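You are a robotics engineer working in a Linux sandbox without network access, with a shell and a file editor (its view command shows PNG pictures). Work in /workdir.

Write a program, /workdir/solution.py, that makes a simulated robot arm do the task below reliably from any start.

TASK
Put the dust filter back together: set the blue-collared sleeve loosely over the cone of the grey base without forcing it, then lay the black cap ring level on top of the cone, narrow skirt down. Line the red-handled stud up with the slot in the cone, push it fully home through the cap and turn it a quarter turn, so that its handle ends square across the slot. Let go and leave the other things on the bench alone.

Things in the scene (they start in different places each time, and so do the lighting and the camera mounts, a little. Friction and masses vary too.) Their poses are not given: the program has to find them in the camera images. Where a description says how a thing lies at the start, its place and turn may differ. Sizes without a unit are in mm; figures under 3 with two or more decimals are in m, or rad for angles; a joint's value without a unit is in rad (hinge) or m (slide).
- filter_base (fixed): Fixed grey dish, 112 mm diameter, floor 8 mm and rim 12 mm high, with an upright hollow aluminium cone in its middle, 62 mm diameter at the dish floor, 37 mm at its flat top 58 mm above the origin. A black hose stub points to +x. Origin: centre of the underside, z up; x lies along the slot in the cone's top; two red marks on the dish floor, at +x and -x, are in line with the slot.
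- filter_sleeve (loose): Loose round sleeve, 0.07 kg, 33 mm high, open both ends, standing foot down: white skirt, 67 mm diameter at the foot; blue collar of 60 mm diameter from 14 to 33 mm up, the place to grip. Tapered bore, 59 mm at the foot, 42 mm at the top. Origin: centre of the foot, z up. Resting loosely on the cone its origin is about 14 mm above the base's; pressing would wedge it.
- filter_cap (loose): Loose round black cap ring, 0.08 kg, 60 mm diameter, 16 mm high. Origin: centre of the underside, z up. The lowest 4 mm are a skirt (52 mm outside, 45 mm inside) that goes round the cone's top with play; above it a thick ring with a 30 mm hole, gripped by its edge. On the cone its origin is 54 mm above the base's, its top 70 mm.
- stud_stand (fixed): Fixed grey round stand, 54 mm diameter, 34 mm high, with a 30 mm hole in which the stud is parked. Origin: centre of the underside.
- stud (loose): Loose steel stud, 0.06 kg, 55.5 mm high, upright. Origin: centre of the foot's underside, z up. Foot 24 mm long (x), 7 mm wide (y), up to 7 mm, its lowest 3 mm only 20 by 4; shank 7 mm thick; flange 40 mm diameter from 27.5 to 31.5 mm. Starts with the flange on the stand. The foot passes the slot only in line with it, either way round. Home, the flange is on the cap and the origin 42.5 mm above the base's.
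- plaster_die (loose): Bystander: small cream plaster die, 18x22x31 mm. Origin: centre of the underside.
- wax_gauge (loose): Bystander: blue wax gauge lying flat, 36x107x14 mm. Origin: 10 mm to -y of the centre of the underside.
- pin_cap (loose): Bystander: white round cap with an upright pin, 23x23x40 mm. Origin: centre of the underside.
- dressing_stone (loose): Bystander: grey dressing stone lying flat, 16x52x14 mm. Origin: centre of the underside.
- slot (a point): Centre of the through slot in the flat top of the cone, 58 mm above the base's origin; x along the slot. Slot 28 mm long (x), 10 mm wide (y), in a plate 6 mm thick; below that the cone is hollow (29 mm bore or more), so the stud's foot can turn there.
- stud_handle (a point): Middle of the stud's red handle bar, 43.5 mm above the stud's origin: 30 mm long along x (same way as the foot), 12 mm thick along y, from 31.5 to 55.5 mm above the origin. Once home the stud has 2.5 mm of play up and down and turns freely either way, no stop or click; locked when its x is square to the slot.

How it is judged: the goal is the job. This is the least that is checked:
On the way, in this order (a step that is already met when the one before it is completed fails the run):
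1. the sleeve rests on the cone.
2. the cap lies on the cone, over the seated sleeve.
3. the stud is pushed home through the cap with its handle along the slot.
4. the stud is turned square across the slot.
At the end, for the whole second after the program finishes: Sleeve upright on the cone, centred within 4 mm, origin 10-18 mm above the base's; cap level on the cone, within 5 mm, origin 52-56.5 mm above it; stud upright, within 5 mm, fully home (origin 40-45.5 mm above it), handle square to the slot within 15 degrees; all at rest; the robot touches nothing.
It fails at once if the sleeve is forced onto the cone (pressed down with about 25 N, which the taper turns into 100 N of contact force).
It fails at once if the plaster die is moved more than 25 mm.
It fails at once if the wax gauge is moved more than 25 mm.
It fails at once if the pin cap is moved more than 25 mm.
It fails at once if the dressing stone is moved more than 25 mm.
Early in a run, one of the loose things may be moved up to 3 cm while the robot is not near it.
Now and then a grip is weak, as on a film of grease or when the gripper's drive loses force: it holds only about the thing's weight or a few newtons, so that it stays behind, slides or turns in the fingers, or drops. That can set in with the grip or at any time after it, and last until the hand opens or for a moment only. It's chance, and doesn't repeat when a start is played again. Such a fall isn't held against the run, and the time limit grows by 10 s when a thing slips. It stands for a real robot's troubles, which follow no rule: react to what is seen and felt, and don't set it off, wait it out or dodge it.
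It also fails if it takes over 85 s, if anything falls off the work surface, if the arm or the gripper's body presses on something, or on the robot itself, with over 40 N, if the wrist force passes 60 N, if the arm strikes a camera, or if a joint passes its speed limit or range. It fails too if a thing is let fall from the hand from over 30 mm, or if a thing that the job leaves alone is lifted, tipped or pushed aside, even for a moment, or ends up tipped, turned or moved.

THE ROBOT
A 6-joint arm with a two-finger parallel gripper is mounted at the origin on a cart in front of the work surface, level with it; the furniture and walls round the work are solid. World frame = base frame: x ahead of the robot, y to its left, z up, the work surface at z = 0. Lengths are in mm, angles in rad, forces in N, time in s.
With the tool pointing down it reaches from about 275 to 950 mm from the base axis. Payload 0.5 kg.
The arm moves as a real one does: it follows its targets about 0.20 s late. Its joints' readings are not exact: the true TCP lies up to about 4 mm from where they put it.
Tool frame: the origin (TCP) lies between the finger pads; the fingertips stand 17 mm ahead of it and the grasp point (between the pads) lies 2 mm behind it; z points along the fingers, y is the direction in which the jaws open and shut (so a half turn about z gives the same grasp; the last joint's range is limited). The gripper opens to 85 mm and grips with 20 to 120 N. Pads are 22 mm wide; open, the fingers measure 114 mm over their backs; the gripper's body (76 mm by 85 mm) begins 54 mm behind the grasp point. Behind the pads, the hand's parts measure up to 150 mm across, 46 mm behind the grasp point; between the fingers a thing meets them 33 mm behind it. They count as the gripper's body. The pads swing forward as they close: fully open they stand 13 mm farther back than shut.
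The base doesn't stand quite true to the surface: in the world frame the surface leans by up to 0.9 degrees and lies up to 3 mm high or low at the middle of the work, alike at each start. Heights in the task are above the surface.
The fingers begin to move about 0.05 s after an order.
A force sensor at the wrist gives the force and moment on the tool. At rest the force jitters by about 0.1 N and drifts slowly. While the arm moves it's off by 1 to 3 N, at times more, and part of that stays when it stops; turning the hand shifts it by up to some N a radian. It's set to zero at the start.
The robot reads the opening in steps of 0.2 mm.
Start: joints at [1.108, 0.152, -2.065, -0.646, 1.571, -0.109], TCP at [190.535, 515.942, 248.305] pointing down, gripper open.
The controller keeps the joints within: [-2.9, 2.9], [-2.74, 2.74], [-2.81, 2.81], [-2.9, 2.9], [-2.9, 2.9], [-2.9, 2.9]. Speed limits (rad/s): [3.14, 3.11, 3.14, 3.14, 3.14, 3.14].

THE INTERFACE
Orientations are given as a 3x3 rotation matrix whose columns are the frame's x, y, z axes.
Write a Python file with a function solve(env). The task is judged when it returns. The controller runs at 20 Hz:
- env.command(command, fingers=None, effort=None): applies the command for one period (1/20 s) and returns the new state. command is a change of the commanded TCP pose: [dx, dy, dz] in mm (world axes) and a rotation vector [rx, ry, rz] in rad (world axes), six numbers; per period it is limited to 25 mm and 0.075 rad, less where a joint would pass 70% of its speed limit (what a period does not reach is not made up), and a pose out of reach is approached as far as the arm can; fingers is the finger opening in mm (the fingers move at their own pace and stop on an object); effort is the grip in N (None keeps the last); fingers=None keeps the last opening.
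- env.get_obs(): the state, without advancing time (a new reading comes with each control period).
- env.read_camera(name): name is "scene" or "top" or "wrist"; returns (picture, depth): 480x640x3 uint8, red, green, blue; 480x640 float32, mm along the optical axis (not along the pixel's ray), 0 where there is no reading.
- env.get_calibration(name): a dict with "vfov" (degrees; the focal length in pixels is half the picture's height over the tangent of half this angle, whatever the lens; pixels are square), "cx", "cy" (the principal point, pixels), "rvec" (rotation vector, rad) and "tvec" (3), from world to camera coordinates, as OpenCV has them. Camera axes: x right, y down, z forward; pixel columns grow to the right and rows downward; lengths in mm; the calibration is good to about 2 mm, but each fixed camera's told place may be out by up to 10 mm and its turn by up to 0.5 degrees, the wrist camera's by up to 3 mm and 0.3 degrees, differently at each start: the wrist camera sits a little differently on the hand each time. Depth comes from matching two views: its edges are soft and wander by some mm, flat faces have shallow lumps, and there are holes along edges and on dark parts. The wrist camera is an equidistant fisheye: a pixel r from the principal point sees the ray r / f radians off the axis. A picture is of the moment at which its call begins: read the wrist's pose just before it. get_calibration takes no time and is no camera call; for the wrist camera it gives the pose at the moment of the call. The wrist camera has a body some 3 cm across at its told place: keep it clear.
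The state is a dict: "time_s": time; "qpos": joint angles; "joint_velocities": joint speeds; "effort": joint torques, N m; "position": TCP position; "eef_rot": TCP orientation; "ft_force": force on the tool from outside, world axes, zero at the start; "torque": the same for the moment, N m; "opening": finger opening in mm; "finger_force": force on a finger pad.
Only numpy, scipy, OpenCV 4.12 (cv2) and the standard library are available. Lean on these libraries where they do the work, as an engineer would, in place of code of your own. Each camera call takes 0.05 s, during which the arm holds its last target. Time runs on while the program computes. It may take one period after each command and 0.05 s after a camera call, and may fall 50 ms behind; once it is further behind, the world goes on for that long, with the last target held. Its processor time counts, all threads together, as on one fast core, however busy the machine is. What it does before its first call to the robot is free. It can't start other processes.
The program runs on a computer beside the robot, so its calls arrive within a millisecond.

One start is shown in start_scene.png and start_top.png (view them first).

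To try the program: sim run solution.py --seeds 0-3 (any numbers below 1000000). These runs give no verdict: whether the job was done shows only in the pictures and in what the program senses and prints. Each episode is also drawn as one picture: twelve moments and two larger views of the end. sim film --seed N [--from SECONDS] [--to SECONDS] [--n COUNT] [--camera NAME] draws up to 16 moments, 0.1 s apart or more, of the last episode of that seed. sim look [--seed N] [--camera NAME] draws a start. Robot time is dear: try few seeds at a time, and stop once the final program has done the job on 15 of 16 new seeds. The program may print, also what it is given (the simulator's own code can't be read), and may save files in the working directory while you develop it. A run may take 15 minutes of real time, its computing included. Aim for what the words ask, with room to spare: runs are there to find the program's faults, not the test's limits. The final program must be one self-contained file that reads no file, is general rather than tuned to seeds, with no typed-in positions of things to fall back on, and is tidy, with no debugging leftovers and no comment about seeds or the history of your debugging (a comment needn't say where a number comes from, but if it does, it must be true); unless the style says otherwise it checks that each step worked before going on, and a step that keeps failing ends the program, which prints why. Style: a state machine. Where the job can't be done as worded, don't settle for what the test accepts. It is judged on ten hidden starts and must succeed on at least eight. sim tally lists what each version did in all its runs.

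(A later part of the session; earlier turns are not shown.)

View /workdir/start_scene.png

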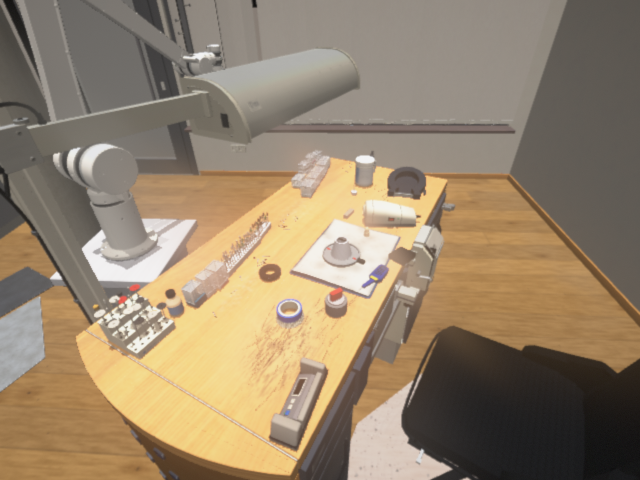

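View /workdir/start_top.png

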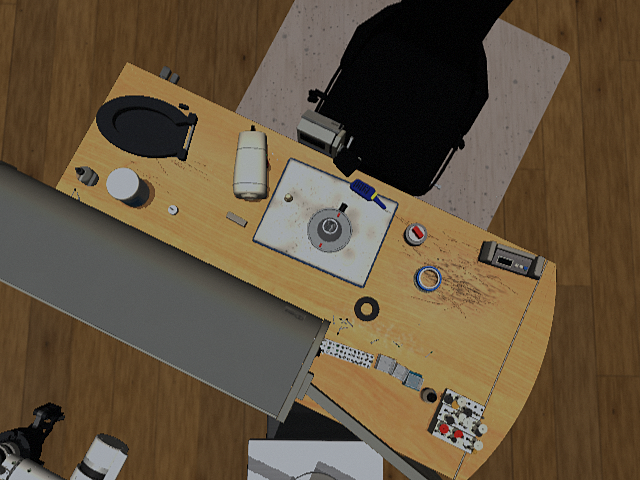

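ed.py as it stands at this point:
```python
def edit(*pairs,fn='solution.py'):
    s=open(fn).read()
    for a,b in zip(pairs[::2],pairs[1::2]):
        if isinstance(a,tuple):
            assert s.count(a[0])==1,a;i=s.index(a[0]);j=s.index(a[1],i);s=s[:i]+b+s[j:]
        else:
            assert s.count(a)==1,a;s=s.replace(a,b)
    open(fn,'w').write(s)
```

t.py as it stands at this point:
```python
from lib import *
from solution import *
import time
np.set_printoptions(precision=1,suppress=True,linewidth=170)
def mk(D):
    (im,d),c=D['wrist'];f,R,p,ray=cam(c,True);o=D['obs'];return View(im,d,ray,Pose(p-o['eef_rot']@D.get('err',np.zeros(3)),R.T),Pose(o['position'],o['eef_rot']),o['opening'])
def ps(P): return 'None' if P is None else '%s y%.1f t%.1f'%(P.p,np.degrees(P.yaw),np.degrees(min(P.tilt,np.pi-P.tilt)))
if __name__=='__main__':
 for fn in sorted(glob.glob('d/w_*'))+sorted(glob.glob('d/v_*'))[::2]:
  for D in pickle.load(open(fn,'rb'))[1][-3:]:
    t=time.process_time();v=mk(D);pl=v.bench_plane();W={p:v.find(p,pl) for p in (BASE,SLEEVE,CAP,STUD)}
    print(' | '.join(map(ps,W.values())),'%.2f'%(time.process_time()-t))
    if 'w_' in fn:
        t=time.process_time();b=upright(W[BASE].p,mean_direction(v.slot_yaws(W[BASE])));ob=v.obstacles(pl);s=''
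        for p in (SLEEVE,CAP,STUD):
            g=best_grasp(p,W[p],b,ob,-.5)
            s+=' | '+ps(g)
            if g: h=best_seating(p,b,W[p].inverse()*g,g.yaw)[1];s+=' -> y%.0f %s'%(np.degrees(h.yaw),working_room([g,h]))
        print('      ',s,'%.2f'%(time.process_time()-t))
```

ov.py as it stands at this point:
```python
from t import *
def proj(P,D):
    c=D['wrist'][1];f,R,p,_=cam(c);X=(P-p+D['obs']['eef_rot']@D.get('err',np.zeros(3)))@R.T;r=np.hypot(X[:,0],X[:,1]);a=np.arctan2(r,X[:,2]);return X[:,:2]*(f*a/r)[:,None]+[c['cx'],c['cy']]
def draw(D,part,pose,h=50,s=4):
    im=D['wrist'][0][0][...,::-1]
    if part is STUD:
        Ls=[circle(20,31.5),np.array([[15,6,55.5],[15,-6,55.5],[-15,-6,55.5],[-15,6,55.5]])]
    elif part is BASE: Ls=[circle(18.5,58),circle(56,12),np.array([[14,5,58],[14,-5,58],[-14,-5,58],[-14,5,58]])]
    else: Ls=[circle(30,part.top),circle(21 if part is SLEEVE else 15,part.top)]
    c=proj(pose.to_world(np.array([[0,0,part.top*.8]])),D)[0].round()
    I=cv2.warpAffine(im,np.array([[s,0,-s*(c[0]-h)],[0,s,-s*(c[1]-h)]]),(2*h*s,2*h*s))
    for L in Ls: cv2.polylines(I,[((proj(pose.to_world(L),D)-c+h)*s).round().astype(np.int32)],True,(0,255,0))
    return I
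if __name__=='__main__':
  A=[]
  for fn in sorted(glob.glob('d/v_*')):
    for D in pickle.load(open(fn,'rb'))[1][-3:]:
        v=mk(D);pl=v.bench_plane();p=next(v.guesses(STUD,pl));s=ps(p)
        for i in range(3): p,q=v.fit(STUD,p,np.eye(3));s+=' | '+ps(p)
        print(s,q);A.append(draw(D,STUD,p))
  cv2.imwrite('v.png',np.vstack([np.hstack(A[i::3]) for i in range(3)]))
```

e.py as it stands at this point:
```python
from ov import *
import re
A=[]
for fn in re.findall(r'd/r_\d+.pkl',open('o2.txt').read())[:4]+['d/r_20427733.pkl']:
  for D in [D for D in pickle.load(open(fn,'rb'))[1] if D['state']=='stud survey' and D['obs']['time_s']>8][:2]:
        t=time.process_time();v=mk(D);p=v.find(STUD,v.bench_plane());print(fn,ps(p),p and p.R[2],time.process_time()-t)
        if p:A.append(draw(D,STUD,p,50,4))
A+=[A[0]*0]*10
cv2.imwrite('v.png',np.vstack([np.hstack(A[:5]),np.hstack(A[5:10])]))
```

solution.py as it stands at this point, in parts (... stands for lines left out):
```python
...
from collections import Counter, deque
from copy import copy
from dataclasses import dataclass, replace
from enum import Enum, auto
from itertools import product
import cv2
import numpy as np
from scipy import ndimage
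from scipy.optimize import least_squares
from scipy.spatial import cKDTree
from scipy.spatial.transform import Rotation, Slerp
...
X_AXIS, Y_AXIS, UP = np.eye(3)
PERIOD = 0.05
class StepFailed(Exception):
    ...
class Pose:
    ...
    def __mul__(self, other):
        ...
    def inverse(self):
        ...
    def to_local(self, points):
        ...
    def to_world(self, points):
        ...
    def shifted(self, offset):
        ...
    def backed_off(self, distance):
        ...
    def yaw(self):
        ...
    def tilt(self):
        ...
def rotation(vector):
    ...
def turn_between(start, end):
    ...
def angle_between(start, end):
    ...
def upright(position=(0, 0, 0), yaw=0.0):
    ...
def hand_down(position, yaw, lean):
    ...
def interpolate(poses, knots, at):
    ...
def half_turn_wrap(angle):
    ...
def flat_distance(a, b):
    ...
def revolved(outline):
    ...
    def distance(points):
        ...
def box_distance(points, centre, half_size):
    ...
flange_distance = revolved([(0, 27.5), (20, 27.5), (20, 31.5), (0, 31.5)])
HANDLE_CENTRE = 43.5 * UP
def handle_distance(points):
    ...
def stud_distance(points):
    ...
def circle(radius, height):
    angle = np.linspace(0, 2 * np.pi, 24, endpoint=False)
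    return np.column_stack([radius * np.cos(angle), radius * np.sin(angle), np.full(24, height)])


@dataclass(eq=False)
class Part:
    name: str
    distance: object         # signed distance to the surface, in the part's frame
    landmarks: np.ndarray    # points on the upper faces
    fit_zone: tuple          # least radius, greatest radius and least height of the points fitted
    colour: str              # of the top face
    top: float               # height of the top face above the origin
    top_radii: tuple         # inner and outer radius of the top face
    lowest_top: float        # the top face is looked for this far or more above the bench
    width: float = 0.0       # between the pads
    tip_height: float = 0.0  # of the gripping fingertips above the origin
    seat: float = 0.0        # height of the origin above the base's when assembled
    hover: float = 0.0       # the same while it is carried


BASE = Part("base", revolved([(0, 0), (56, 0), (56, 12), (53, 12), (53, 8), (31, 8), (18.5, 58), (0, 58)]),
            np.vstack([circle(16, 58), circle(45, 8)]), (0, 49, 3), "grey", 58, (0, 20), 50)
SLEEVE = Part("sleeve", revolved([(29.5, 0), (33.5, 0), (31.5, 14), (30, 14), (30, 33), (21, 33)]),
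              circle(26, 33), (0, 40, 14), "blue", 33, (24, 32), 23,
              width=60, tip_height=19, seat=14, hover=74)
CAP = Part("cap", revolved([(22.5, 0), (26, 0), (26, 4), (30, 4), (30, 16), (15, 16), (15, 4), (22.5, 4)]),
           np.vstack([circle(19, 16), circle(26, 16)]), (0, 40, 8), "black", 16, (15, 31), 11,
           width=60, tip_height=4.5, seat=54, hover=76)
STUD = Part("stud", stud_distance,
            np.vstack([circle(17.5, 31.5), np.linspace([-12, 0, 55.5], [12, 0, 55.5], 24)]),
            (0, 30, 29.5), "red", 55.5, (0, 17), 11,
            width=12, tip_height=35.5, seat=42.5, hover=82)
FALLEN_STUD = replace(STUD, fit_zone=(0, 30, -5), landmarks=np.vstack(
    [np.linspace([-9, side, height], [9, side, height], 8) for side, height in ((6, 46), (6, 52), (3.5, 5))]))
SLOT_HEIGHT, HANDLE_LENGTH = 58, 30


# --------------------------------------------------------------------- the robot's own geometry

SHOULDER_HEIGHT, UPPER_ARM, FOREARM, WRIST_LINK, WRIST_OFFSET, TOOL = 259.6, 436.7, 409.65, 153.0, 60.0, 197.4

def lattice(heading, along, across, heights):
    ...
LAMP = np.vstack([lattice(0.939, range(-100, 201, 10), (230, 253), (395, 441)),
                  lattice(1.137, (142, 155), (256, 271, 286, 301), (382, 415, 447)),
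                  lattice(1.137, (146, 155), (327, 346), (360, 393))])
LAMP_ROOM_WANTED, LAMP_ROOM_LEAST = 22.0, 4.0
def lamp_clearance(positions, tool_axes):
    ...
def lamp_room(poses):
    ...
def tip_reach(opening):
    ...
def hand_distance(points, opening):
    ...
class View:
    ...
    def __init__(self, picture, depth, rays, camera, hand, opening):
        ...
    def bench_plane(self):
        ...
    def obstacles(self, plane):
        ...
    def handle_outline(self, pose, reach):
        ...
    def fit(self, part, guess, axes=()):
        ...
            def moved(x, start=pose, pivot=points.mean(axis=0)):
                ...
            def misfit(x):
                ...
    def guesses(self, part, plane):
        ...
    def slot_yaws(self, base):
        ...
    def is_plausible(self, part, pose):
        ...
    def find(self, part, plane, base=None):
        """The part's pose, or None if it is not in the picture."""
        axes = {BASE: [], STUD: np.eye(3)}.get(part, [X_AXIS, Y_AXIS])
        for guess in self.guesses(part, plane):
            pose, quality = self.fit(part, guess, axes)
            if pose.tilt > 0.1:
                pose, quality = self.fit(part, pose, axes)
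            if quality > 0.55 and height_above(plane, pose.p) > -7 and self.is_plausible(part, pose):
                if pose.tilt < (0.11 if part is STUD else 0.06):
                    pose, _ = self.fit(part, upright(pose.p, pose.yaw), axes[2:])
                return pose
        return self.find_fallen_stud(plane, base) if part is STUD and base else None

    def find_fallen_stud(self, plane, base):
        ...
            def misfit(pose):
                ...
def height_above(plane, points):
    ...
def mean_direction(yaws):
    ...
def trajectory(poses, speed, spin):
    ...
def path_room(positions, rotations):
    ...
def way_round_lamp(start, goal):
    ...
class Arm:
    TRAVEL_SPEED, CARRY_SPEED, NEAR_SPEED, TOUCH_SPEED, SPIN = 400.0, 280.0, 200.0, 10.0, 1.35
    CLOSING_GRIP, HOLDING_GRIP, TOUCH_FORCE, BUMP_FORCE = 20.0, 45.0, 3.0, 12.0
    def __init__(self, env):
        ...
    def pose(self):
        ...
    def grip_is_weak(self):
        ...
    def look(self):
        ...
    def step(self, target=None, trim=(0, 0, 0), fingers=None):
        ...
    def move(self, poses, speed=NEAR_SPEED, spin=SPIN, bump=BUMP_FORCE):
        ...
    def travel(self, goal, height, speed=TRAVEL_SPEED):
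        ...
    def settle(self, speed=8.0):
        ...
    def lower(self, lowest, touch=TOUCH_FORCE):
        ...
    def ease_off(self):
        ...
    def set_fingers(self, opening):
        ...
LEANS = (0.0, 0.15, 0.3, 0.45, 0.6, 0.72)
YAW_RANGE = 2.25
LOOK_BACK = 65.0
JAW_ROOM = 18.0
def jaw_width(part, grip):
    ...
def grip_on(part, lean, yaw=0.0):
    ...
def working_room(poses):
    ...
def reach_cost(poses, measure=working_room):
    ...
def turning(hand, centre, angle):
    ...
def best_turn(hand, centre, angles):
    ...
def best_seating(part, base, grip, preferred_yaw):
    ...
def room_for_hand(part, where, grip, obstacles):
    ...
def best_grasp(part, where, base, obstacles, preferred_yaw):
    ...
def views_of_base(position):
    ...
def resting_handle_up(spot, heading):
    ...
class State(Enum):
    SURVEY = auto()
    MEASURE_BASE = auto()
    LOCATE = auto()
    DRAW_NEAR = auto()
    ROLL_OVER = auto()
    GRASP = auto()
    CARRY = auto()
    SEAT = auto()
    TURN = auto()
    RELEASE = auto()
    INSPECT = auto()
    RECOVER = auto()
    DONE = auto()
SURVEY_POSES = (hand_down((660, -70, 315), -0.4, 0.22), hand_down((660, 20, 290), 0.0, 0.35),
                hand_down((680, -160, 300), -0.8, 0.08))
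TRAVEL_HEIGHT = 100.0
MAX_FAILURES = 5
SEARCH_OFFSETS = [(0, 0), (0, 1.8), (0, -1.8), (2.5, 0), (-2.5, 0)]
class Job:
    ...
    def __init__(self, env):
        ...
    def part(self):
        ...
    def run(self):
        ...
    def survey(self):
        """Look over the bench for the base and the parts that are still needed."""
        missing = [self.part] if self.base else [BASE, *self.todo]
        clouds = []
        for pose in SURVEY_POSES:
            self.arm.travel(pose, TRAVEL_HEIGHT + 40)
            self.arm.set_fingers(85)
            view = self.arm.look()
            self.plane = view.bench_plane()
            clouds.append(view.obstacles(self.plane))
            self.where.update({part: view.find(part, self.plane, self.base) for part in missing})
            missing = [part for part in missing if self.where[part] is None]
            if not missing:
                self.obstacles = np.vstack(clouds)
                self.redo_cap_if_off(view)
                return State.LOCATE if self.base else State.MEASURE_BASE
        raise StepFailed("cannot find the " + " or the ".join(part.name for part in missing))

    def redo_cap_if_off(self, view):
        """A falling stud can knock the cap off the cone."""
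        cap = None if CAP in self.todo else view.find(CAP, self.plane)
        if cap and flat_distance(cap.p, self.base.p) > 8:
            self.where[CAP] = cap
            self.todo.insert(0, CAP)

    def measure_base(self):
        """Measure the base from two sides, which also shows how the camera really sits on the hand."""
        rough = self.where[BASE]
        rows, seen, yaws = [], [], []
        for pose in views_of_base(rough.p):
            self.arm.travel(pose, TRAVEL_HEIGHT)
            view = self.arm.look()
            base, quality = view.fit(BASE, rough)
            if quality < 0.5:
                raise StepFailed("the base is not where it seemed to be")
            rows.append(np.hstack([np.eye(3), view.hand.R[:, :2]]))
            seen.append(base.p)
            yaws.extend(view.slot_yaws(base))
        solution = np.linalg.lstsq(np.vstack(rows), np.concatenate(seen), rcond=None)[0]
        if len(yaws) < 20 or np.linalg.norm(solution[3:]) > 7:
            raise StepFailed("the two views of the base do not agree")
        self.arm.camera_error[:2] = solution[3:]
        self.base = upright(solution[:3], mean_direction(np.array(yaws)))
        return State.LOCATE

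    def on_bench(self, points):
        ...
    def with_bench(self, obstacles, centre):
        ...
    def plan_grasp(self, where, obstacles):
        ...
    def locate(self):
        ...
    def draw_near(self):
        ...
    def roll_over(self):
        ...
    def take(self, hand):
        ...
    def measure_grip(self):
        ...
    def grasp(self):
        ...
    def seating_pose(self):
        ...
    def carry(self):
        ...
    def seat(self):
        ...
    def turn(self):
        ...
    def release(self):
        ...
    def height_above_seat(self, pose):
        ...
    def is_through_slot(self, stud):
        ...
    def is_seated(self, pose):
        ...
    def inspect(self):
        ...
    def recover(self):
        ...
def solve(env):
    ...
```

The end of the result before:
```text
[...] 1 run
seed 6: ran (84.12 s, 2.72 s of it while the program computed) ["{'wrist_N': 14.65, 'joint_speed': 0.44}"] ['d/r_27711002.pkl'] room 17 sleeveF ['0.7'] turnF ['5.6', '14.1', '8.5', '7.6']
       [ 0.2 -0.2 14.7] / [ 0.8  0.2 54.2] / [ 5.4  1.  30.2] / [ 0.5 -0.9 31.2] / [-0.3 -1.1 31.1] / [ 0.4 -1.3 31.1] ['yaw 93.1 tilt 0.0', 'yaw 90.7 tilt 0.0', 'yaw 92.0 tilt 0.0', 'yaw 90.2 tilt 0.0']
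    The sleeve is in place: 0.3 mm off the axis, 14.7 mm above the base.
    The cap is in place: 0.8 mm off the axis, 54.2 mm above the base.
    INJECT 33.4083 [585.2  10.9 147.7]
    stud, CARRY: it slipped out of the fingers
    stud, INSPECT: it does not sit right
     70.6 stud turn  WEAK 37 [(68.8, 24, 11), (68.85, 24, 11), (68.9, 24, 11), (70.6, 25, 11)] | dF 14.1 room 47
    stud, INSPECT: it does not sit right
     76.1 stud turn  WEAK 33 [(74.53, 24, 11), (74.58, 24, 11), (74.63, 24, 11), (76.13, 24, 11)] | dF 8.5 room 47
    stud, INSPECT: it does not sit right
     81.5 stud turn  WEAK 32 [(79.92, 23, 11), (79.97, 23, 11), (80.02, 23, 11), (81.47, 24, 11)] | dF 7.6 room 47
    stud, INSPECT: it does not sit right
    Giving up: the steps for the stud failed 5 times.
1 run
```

```bash
cd /workdir; python - <<'E'
from ed import edit
edit("                self.redo_cap_if_off(view)\n","",
"            self.where.update(","""            if CAP not in self.todo and self.cone_is_bare(view):
                self.todo.insert(0, CAP)
                missing.append(CAP)
            self.where.update(""",
("    def redo_cap_if_off","    def measure_base"),'''    def cone_is_bare(self, view):
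        """Whether the cone is seen without the cap, which a falling stud can knock off."""
        heights = view.points[flat_distance(view.points, self.base.p) < 30, 2] - self.base.p[2]
        return np.sum(heights > SLOT_HEIGHT + 7) < 0.15 * np.sum(heights > SLOT_HEIGHT - 15)

'''))
E
python - <<'E'
from t import *
for fn,b in [('27711002',(505.6,66.8,.4)),('27547762',(542,125.6,-.5)),('23115948',(542,125.6,-.5)),('21220538',(626.4,69.6,-3.4)),('21220615',(672.7,54,-7))]:
    j=Job.__new__(Job);j.base=upright(b)
    print(fn,[bool(j.cone_is_bare(mk(D))) for D in pickle.load(open('d/r_%s.pkl'%fn,'rb'))[1] if D['state']=='stud survey'][:3])
E
md5sum solution.py; sim run solution.py --seeds 1000-1007 > f1.txt; grep -v drawn f1.txt | sed 's/(forces smoothed.*limit)//'
```

```text
524e9af01a626751a25fcd91afc74010  solution.py
seed 1000: ran (45.58 s, 0.33 s of it while the program computed)
  peaks : {'wrist_N': 12.82, 'joint_speed': 0.37}
  printed:
    The sleeve is in place: 0.3 mm off the axis, 12.6 mm above the base.
    The cap is in place: 0.4 mm off the axis, 53.9 mm above the base.
    The stud is in place: 0.6 mm off the axis, 42.8 mm above the base.
    The filter is assembled and locked.
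seed 1001: ran (41.76 s, 0.31 s of it while the program computed)
  peaks : {'wrist_N': 11.49, 'joint_speed': 0.35}
  printed:
    The sleeve is in place: 0.1 mm off the axis, 13.9 mm above the base.
    The cap is in place: 0.4 mm off the axis, 54.0 mm above the base.
    The stud is in place: 1.2 mm off the axis, 42.3 mm above the base.
    The filter is assembled and locked.
seed 1002: ran (40.83 s, 0.28 s of it while the program computed)
  peaks : {'wrist_N': 12.29, 'joint_speed': 0.46}
  printed:
    The sleeve is in place: 0.9 mm off the axis, 13.3 mm above the base.
    The cap is in place: 1.3 mm off the axis, 54.2 mm above the base.
    The stud is in place: 0.5 mm off the axis, 42.6 mm above the base.
    The filter is assembled and locked.
seed 1003: ran (42.47 s, 0.32 s of it while the program computed)
  peaks : {'wrist_N': 13.54, 'joint_speed': 0.41}
  printed:
    The sleeve is in place: 0.3 mm off the axis, 13.7 mm above the base.
    The cap is in place: 1.1 mm off the axis, 53.7 mm above the base.
    The stud is in place: 1.8 mm off the axis, 42.5 mm above the base.
    The filter is assembled and locked.
seed 1004: ran (44.79 s, 0.29 s of it while the program computed)
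  peaks : {'wrist_N': 16.69, 'joint_speed': 0.41}
  printed:
    The sleeve is in place: 0.4 mm off the axis, 13.6 mm above the base.
    cap, GRASP: it slipped out of the fingers
    The cap is in place: 0.6 mm off the axis, 53.8 mm above the base.
    The stud is in place: 1.4 mm off the axis, 43.0 mm above the base.
    The filter is assembled and locked.
seed 1005: ran (44.51 s, 0.31 s of it while the program computed)
  peaks : {'wrist_N': 11.8, 'joint_speed': 0.51}
  printed:
    The sleeve is in place: 0.3 mm off the axis, 12.2 mm above the base.
    The cap is in place: 0.5 mm off the axis, 53.9 mm above the base.
    The stud is in place: 2.7 mm off the axis, 42.4 mm above the base.
    The filter is assembled and locked.
seed 1006: ran (48.79 s, 0.44 s of it while the program computed)
  peaks : {'wrist_N': 15.69, 'joint_speed': 0.35}
  printed:
    The sleeve is in place: 0.1 mm off the axis, 12.5 mm above the base.
    The cap is in place: 0.8 mm off the axis, 53.7 mm above the base.
    stud, GRASP: the grip does not hold it firmly
    The stud is in place: 0.7 mm off the axis, 42.8 mm above the base.
    The filter is assembled and locked.
seed 1007: ran (53.28 s, 0.28 s of it while the program computed)
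  peaks : {'wrist_N': 13.96, 'joint_speed': 0.42}
  printed:
    The sleeve is in place: 0.2 mm off the axis, 12.6 mm above the base.
    cap, GRASP: the grip does not hold it firmly
    cap, CARRY: it slipped out of the fingers
    The cap is in place: 0.5 mm off the axis, 53.8 mm above the base.
    The stud is in place: 0.6 mm off the axis, 42.6 mm above the base.
    The filter is assembled and locked.
8 run
  File "<stdin>", line 12
    '''))
        ^
SyntaxError: unmatched ')'
Traceback (most recent call last):
  File "<stdin>", line 4, in <module>
AttributeError: 'Job' object has no attribute 'cone_is_bare'
```

```bash
cd /workdir; set -e; python - <<'E'
from ed import edit
edit("                self.redo_cap_if_off(view)\n","",
"            self.where.update(","""            if CAP not in self.todo and self.cone_is_bare(view):
                self.todo.insert(0, CAP)
                missing.append(CAP)
            self.where.update(""",
("    def redo_cap_if_off","    def measure_base"),'''    def cone_is_bare(self, view):
        """Whether the cone is seen without the cap, which a falling stud can knock off."""
        heights = view.points[flat_distance(view.points, self.base.p) < 30, 2] - self.base.p[2]
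        return np.sum(heights > SLOT_HEIGHT + 7) < 0.15 * np.sum(heights > SLOT_HEIGHT - 15)

''')
E
python - <<'E'
from t import *
for fn,b in [('27711002',(505.6,66.8,.4)),('27547762',(542,125.6,-.5)),('23115948',(542,125.6,-.5)),('21220538',(626.4,69.6,-3.4)),('21220615',(672.7,54,-7))]:
    j=Job.__new__(Job);j.base=upright(b)
    r=[bool(j.cone_is_bare(mk(D))) for D in pickle.load(open('d/r_%s.pkl'%fn,'rb'))[1] if D['state']=='stud survey'][:3];print(fn,r)
    assert r[0]==fn.startswith('27')
E
md5sum solution.py; sim run solution.py --seeds 2000-2015 > f2.txt; grep -v drawn f2.txt | sed 's/(forces smoothed.*limit)//; s/ is in place//' | grep -v printed
```

```text
27711002 [True]
27547762 [False]
Traceback (most recent call last):
  File "<stdin>", line 5, in <module>
AssertionError
```

```bash
cd /workdir; grep 'cap locate' o6.txt | head -3; python - <<'E'
from ov import *
A=[]
for fn,b in [('27711002',(505.6,66.8,.4)),('27547762',(542,125.6,-.5)),('23115948',(542,125.6,-.5)),('21220538',(626.4,69.6,-3.4)),('21220615',(672.7,54,-7))]:
    j=Job.__new__(Job);j.base=upright(b);V=[D for D in pickle.load(open('d/r_%s.pkl'%fn,'rb'))[1] if D['state']=='stud survey'][:3]
    print(fn,[bool(j.cone_is_bare(mk(D))) for D in V]);A.append(draw(V[0],BASE,j.base,100,2))
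cv2.imwrite('v.png',np.hstack(A))
E
```

View /workdir/v.png

```text
     19.9 cap locate [ 434.6 -178.9   -0.7] yaw 0.0 tilt 0.0 grasp [ 435.9 -178.9   19.4] yaw 0.0 tilt 25.8 | dF 3.0 room 23
     38.3 cap locate [674.8 -68.5  15.3] yaw 0.0 tilt 0.0 grasp [675.4 -68.8  34.5] yaw -30.0 tilt 17.2 | dF 2.0 room 53
     41.4 cap locate [675.2 -69.3  15.3] yaw 0.0 tilt 0.0 grasp [675.8 -69.6  34.5] yaw -30.0 tilt 17.2 | dF 2.0 room 32
27711002 [True]
27547762 [False]
23115948 [False]
21220538 [False, False]
21220615 [False, False, False]
```

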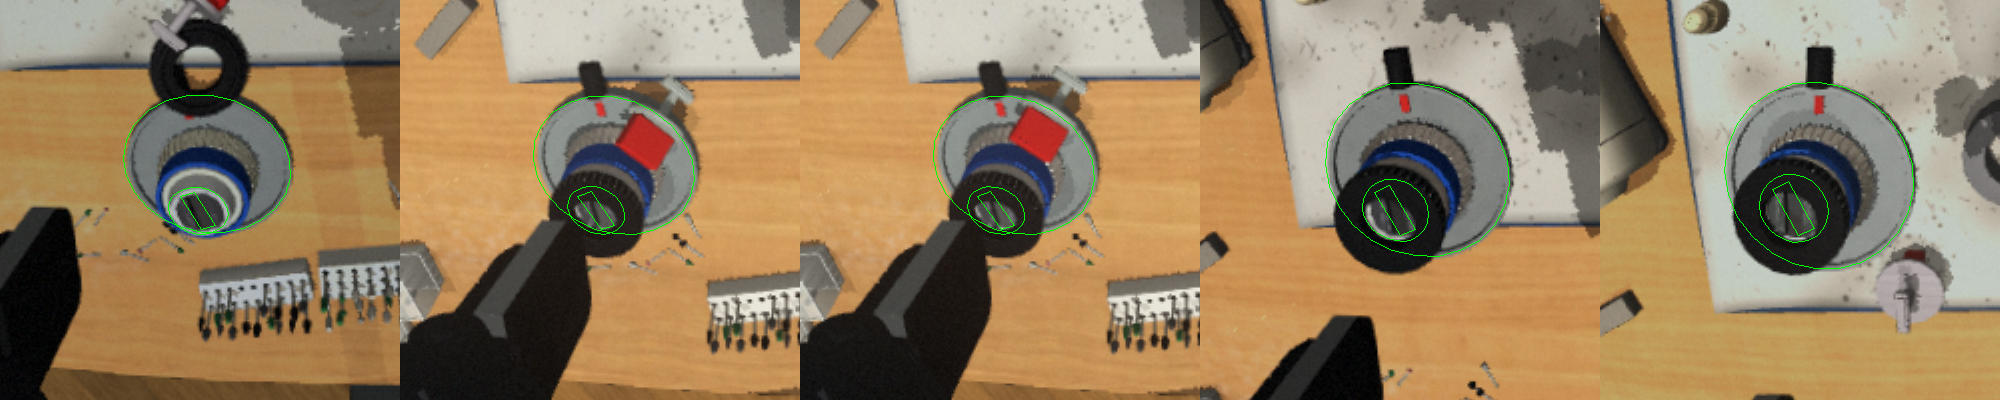

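```bash
cd /workdir; set -e; python - <<'E'
from ed import edit
edit("SLOT_HEIGHT, HANDLE_LENGTH = 58, 30","SLOT_HEIGHT, STAND_HEIGHT, HANDLE_LENGTH = 58, 34, 30",
"            if quality > 0.55 and height_above(plane, pose.p) > -7 and self.is_plausible(part, pose):",
"""            height = height_above(plane, pose.p)
            is_stand = part is CAP and abs(height + CAP.top - STAND_HEIGHT) < 5
            if quality > 0.55 and height > -7 and not is_stand and self.is_plausible(part, pose):""")
E
python -c "import solution"; md5sum solution.py; sim run solution.py --seeds 2000-2015 > f2.txt; grep -v drawn f2.txt | sed 's/(forces smoothed.*limit)//; s/ is in place//' | grep -v printed
```

```text
182450dbb0728dd8769e2bd4958751e1  solution.py
seed 2000: ran (52.5 s, 0.35 s of it while the program computed)
  peaks : {'wrist_N': 10.74, 'joint_speed': 0.41}
    The sleeve: 0.5 mm off the axis, 13.0 mm above the base.
    cap, GRASP: the grip does not hold it firmly
    cap, GRASP: it slipped out of the fingers
    The cap: 0.9 mm off the axis, 53.7 mm above the base.
    The stud: 1.2 mm off the axis, 42.3 mm above the base.
    The filter is assembled and locked.
seed 2001: ran (43.0 s, 0.3 s of it while the program computed)
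  peaks : {'wrist_N': 16.21, 'joint_speed': 0.41}
    The sleeve: 0.4 mm off the axis, 13.5 mm above the base.
    The cap: 0.5 mm off the axis, 53.1 mm above the base.
    The stud: 1.0 mm off the axis, 42.3 mm above the base.
    The filter is assembled and locked.
seed 2002: ran (53.66 s, 1.01 s of it while the program computed)
  peaks : {'wrist_N': 14.78, 'joint_speed': 0.52}
    The sleeve: 0.1 mm off the axis, 14.7 mm above the base.
    The cap: 0.4 mm off the axis, 54.1 mm above the base.
    stud, INSPECT: it does not sit right
    The stud: 0.2 mm off the axis, 43.1 mm above the base.
    The filter is assembled and locked.
seed 2003: ran (44.33 s, 0.43 s of it while the program computed)
  peaks : {'wrist_N': 16.27, 'joint_speed': 0.48}
    The sleeve: 0.3 mm off the axis, 13.6 mm above the base.
    The cap: 0.9 mm off the axis, 54.0 mm above the base.
    The stud: 0.6 mm off the axis, 42.7 mm above the base.
    The filter is assembled and locked.
seed 2004: ran (40.62 s, 0.32 s of it while the program computed)
  peaks : {'wrist_N': 12.28, 'joint_speed': 0.32}
    The sleeve: 0.2 mm off the axis, 13.4 mm above the base.
    The cap: 1.0 mm off the axis, 53.5 mm above the base.
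    The stud: 0.4 mm off the axis, 42.3 mm above the base.
    The filter is assembled and locked.
seed 2005: ran (52.2 s, 0.4 s of it while the program computed)
  peaks : {'wrist_N': 21.1, 'joint_speed': 0.37}
    sleeve, GRASP: the grip does not hold it firmly
    The sleeve: 0.3 mm off the axis, 13.3 mm above the base.
    The cap: 0.7 mm off the axis, 53.9 mm above the base.
    stud, GRASP: the grip does not hold it firmly
    The stud: 0.6 mm off the axis, 42.3 mm above the base.
    The filter is assembled and locked.
seed 2006: ran (42.29 s, 0.29 s of it while the program computed)
  peaks : {'wrist_N': 12.29, 'joint_speed': 0.5}
    The sleeve: 0.1 mm off the axis, 13.2 mm above the base.
    The cap: 0.9 mm off the axis, 53.8 mm above the base.
    The stud: 0.7 mm off the axis, 42.2 mm above the base.
    The filter is assembled and locked.
seed 2007: ran (43.08 s, 0.33 s of it while the program computed)
  peaks : {'wrist_N': 14.89, 'joint_speed': 0.46}
    The sleeve: 0.3 mm off the axis, 12.6 mm above the base.
    The cap: 0.2 mm off the axis, 53.5 mm above the base.
    The stud: 1.0 mm off the axis, 42.2 mm above the base.
    The filter is assembled and locked.
seed 2008: ran (40.83 s, 0.28 s of it while the program computed)
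  peaks : {'wrist_N': 13.75, 'joint_speed': 0.32}
    The sleeve: 0.3 mm off the axis, 12.3 mm above the base.
    The cap: 0.9 mm off the axis, 53.7 mm above the base.
    The stud: 0.3 mm off the axis, 42.7 mm above the base.
    The filter is assembled and locked.
seed 2009: ran (41.68 s, 0.28 s of it while the program computed)
  peaks : {'wrist_N': 11.63, 'joint_speed': 0.39}
    The sleeve: 0.3 mm off the axis, 13.7 mm above the base.
    The cap: 0.8 mm off the axis, 53.9 mm above the base.
    The stud: 1.2 mm off the axis, 42.5 mm above the base.
    The filter is assembled and locked.
seed 2010: ran (43.18 s, 0.38 s of it while the program computed)
  peaks : {'wrist_N': 10.05, 'joint_speed': 0.51}
    The sleeve: 0.2 mm off the axis, 12.3 mm above the base.
    The cap: 0.4 mm off the axis, 53.8 mm above the base.
    The stud: 0.9 mm off the axis, 42.4 mm above the base.
    The filter is assembled and locked.
seed 2011: ran (50.1 s, 0.35 s of it while the program computed)
  peaks : {'wrist_N': 8.52, 'joint_speed': 0.41}
    The sleeve: 0.8 mm off the axis, 12.0 mm above the base.
    The cap: 0.6 mm off the axis, 53.8 mm above the base.
    The stud: 0.9 mm off the axis, 42.4 mm above the base.
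    The filter is assembled and locked.
seed 2012: ran (51.89 s, 0.34 s of it while the program computed)
  peaks : {'wrist_N': 17.23, 'joint_speed': 0.41}
    The sleeve: 1.0 mm off the axis, 13.3 mm above the base.
    cap, GRASP: it slipped out of the fingers
    cap, GRASP: it slipped out of the fingers
    The cap: 0.7 mm off the axis, 53.4 mm above the base.
    The stud: 0.5 mm off the axis, 42.3 mm above the base.
    The filter is assembled and locked.
seed 2013: ran (47.65 s, 0.35 s of it while the program computed)
  peaks : {'wrist_N': 15.36, 'joint_speed': 0.35}
    The sleeve: 0.1 mm off the axis, 13.8 mm above the base.
    The cap: 0.7 mm off the axis, 53.5 mm above the base.
    stud, GRASP: the grip does not hold it firmly
    The stud: 1.5 mm off the axis, 42.2 mm above the base.
    The filter is assembled and locked.
seed 2014: ran (45.88 s, 0.28 s of it while the program computed)
  peaks : {'wrist_N': 13.93, 'joint_speed': 0.61}
    The sleeve: 0.1 mm off the axis, 13.3 mm above the base.
    The cap: 0.9 mm off the axis, 54.1 mm above the base.
    The stud: 3.0 mm off the axis, 42.6 mm above the base.
    The filter is assembled and locked.
seed 2015: ran (52.42 s, 0.37 s of it while the program computed)
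  peaks : {'wrist_N': 17.96, 'joint_speed': 0.28}
    sleeve, GRASP: the grip does not hold it firmly
    sleeve, GRASP: the grip does not hold it firmly
    The sleeve: 0.1 mm off the axis, 12.5 mm above the base.
    The cap: 0.8 mm off the axis, 54.2 mm above the base.
    The stud: 1.7 mm off the axis, 43.3 mm above the base.
    The filter is assembled and locked.
16 run
```

```bash
cd /workdir; python - <<'E'
import re,cv2,numpy as np
F=re.findall(r'/workdir/pics/\S+png',open('f2.txt').read())
I=[cv2.imread(f)[690:1010,60:540] for f in F]
cv2.imwrite('v.png',np.vstack([np.hstack(I[i:i+4]) for i in range(0,16,4)]))
E
cp $(sim film --seed 2002 --from 34 --to 53 --n 16 --camera wrist | grep -o '/workdir.*png') v2.png; sim tally | tail -8; md5sum solution.py; grep -n -i -E 'seed|open\(|pickle|debug' solution.py; wc -l solution.py; sed -n 1,8p solution.py
```

View /workdir/v.png

View /workdir/v2.png

```text
version 22, dev.py: 3 runs, on seeds 18-19,23; peak wrist force 16 N, highest fall 0 mm, largest shift of a thing to be left alone 0 mm
version 23, devi.py: 2 runs, on seeds 6-7; peak wrist force 15 N, highest fall 102 mm, largest shift of a thing to be left alone 0 mm
version 24, devi.py: 2 runs, on seeds 4-5; peak wrist force 10 N, highest fall 57 mm, largest shift of a thing to be left alone 0 mm
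version 25, devi.py: 2 runs, on seeds 13-14; peak wrist force 17 N, highest fall 71 mm, largest shift of a thing to be left alone 0 mm
version 26, devi.py: 1 runs, on seeds 13; peak wrist force 27 N, highest fall 52 mm, largest shift of a thing to be left alone 0 mm
version 27, devi.py: 1 runs, on seeds 6; peak wrist force 15 N, highest fall 36 mm, largest shift of a thing to be left alone 0 mm
version 28, solution.py: 8 runs, on seeds 1000-1007; peak wrist force 17 N, highest fall 2 mm, largest shift of a thing to be left alone 0 mm
version 29, solution.py as it stands: 16 runs, on seeds 2000-2015; peak wrist force 21 N, highest fall 1 mm, largest shift of a thing to be left alone 0 mm
182450dbb0728dd8769e2bd4958751e1  solution.py
1026 solution.py
"""Reassemble the dust filter: sleeve over the cone, cap on top, stud through the slot and locked.

Everything is found with the wrist camera by fitting the known shapes to its point cloud.
The arm works arched over the boom of the bench lamp, so every grasp and path is chosen to keep
the upper arm and the forearm off the lamp's solid pieces, leaning the hand where that helps.
Lengths are in mm, angles in rad, forces in N.
"""
from collections import Counter, deque
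```

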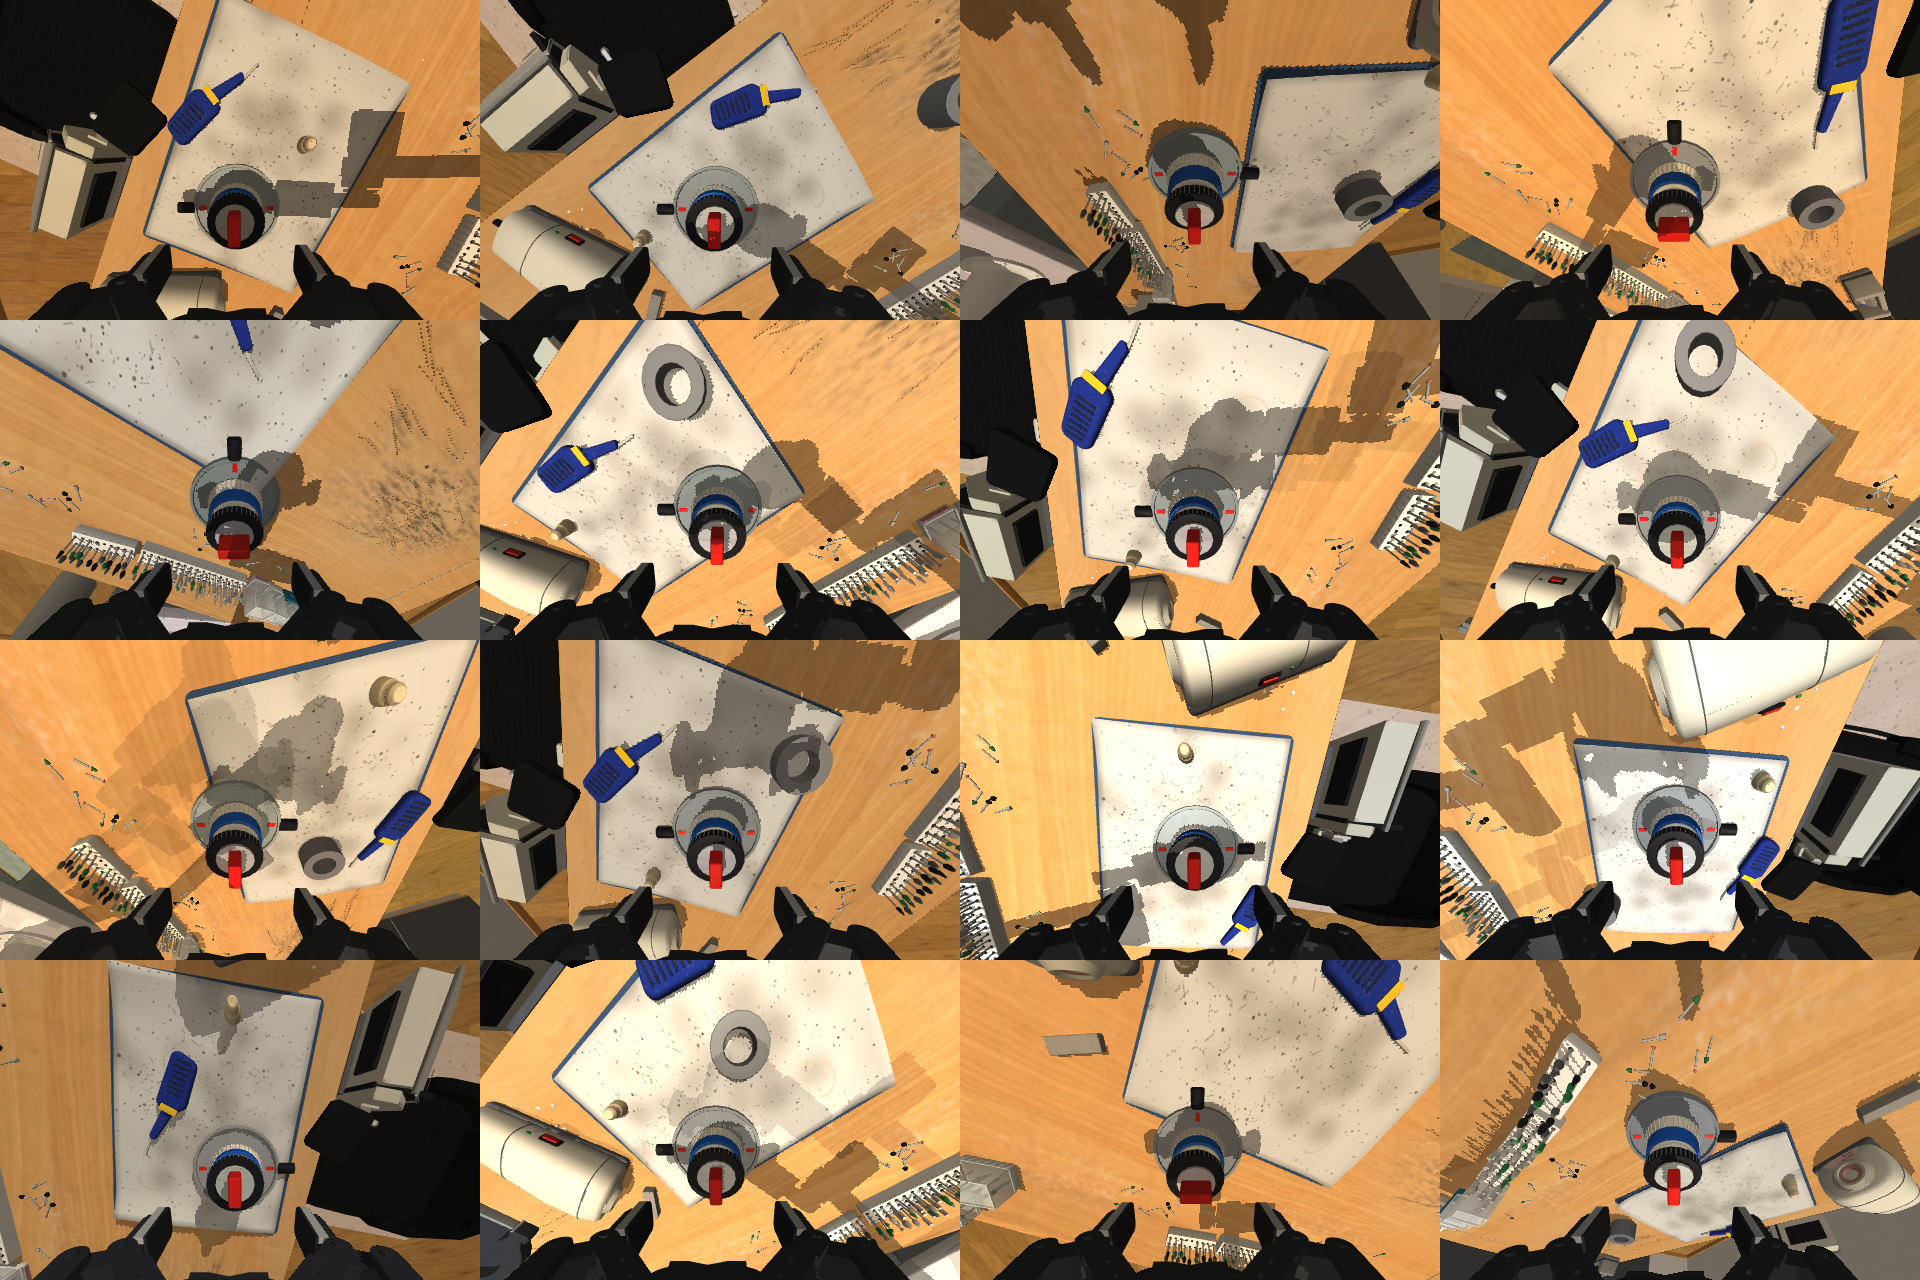

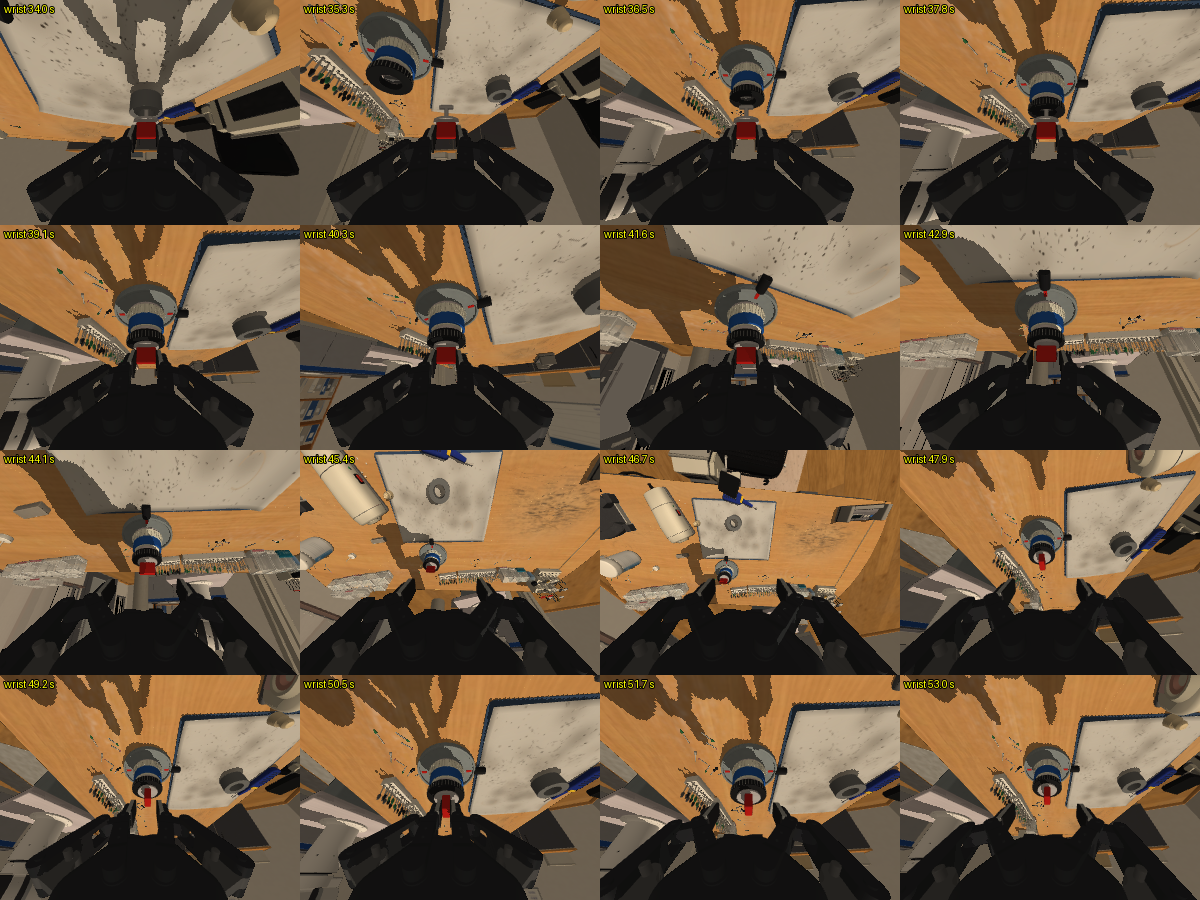

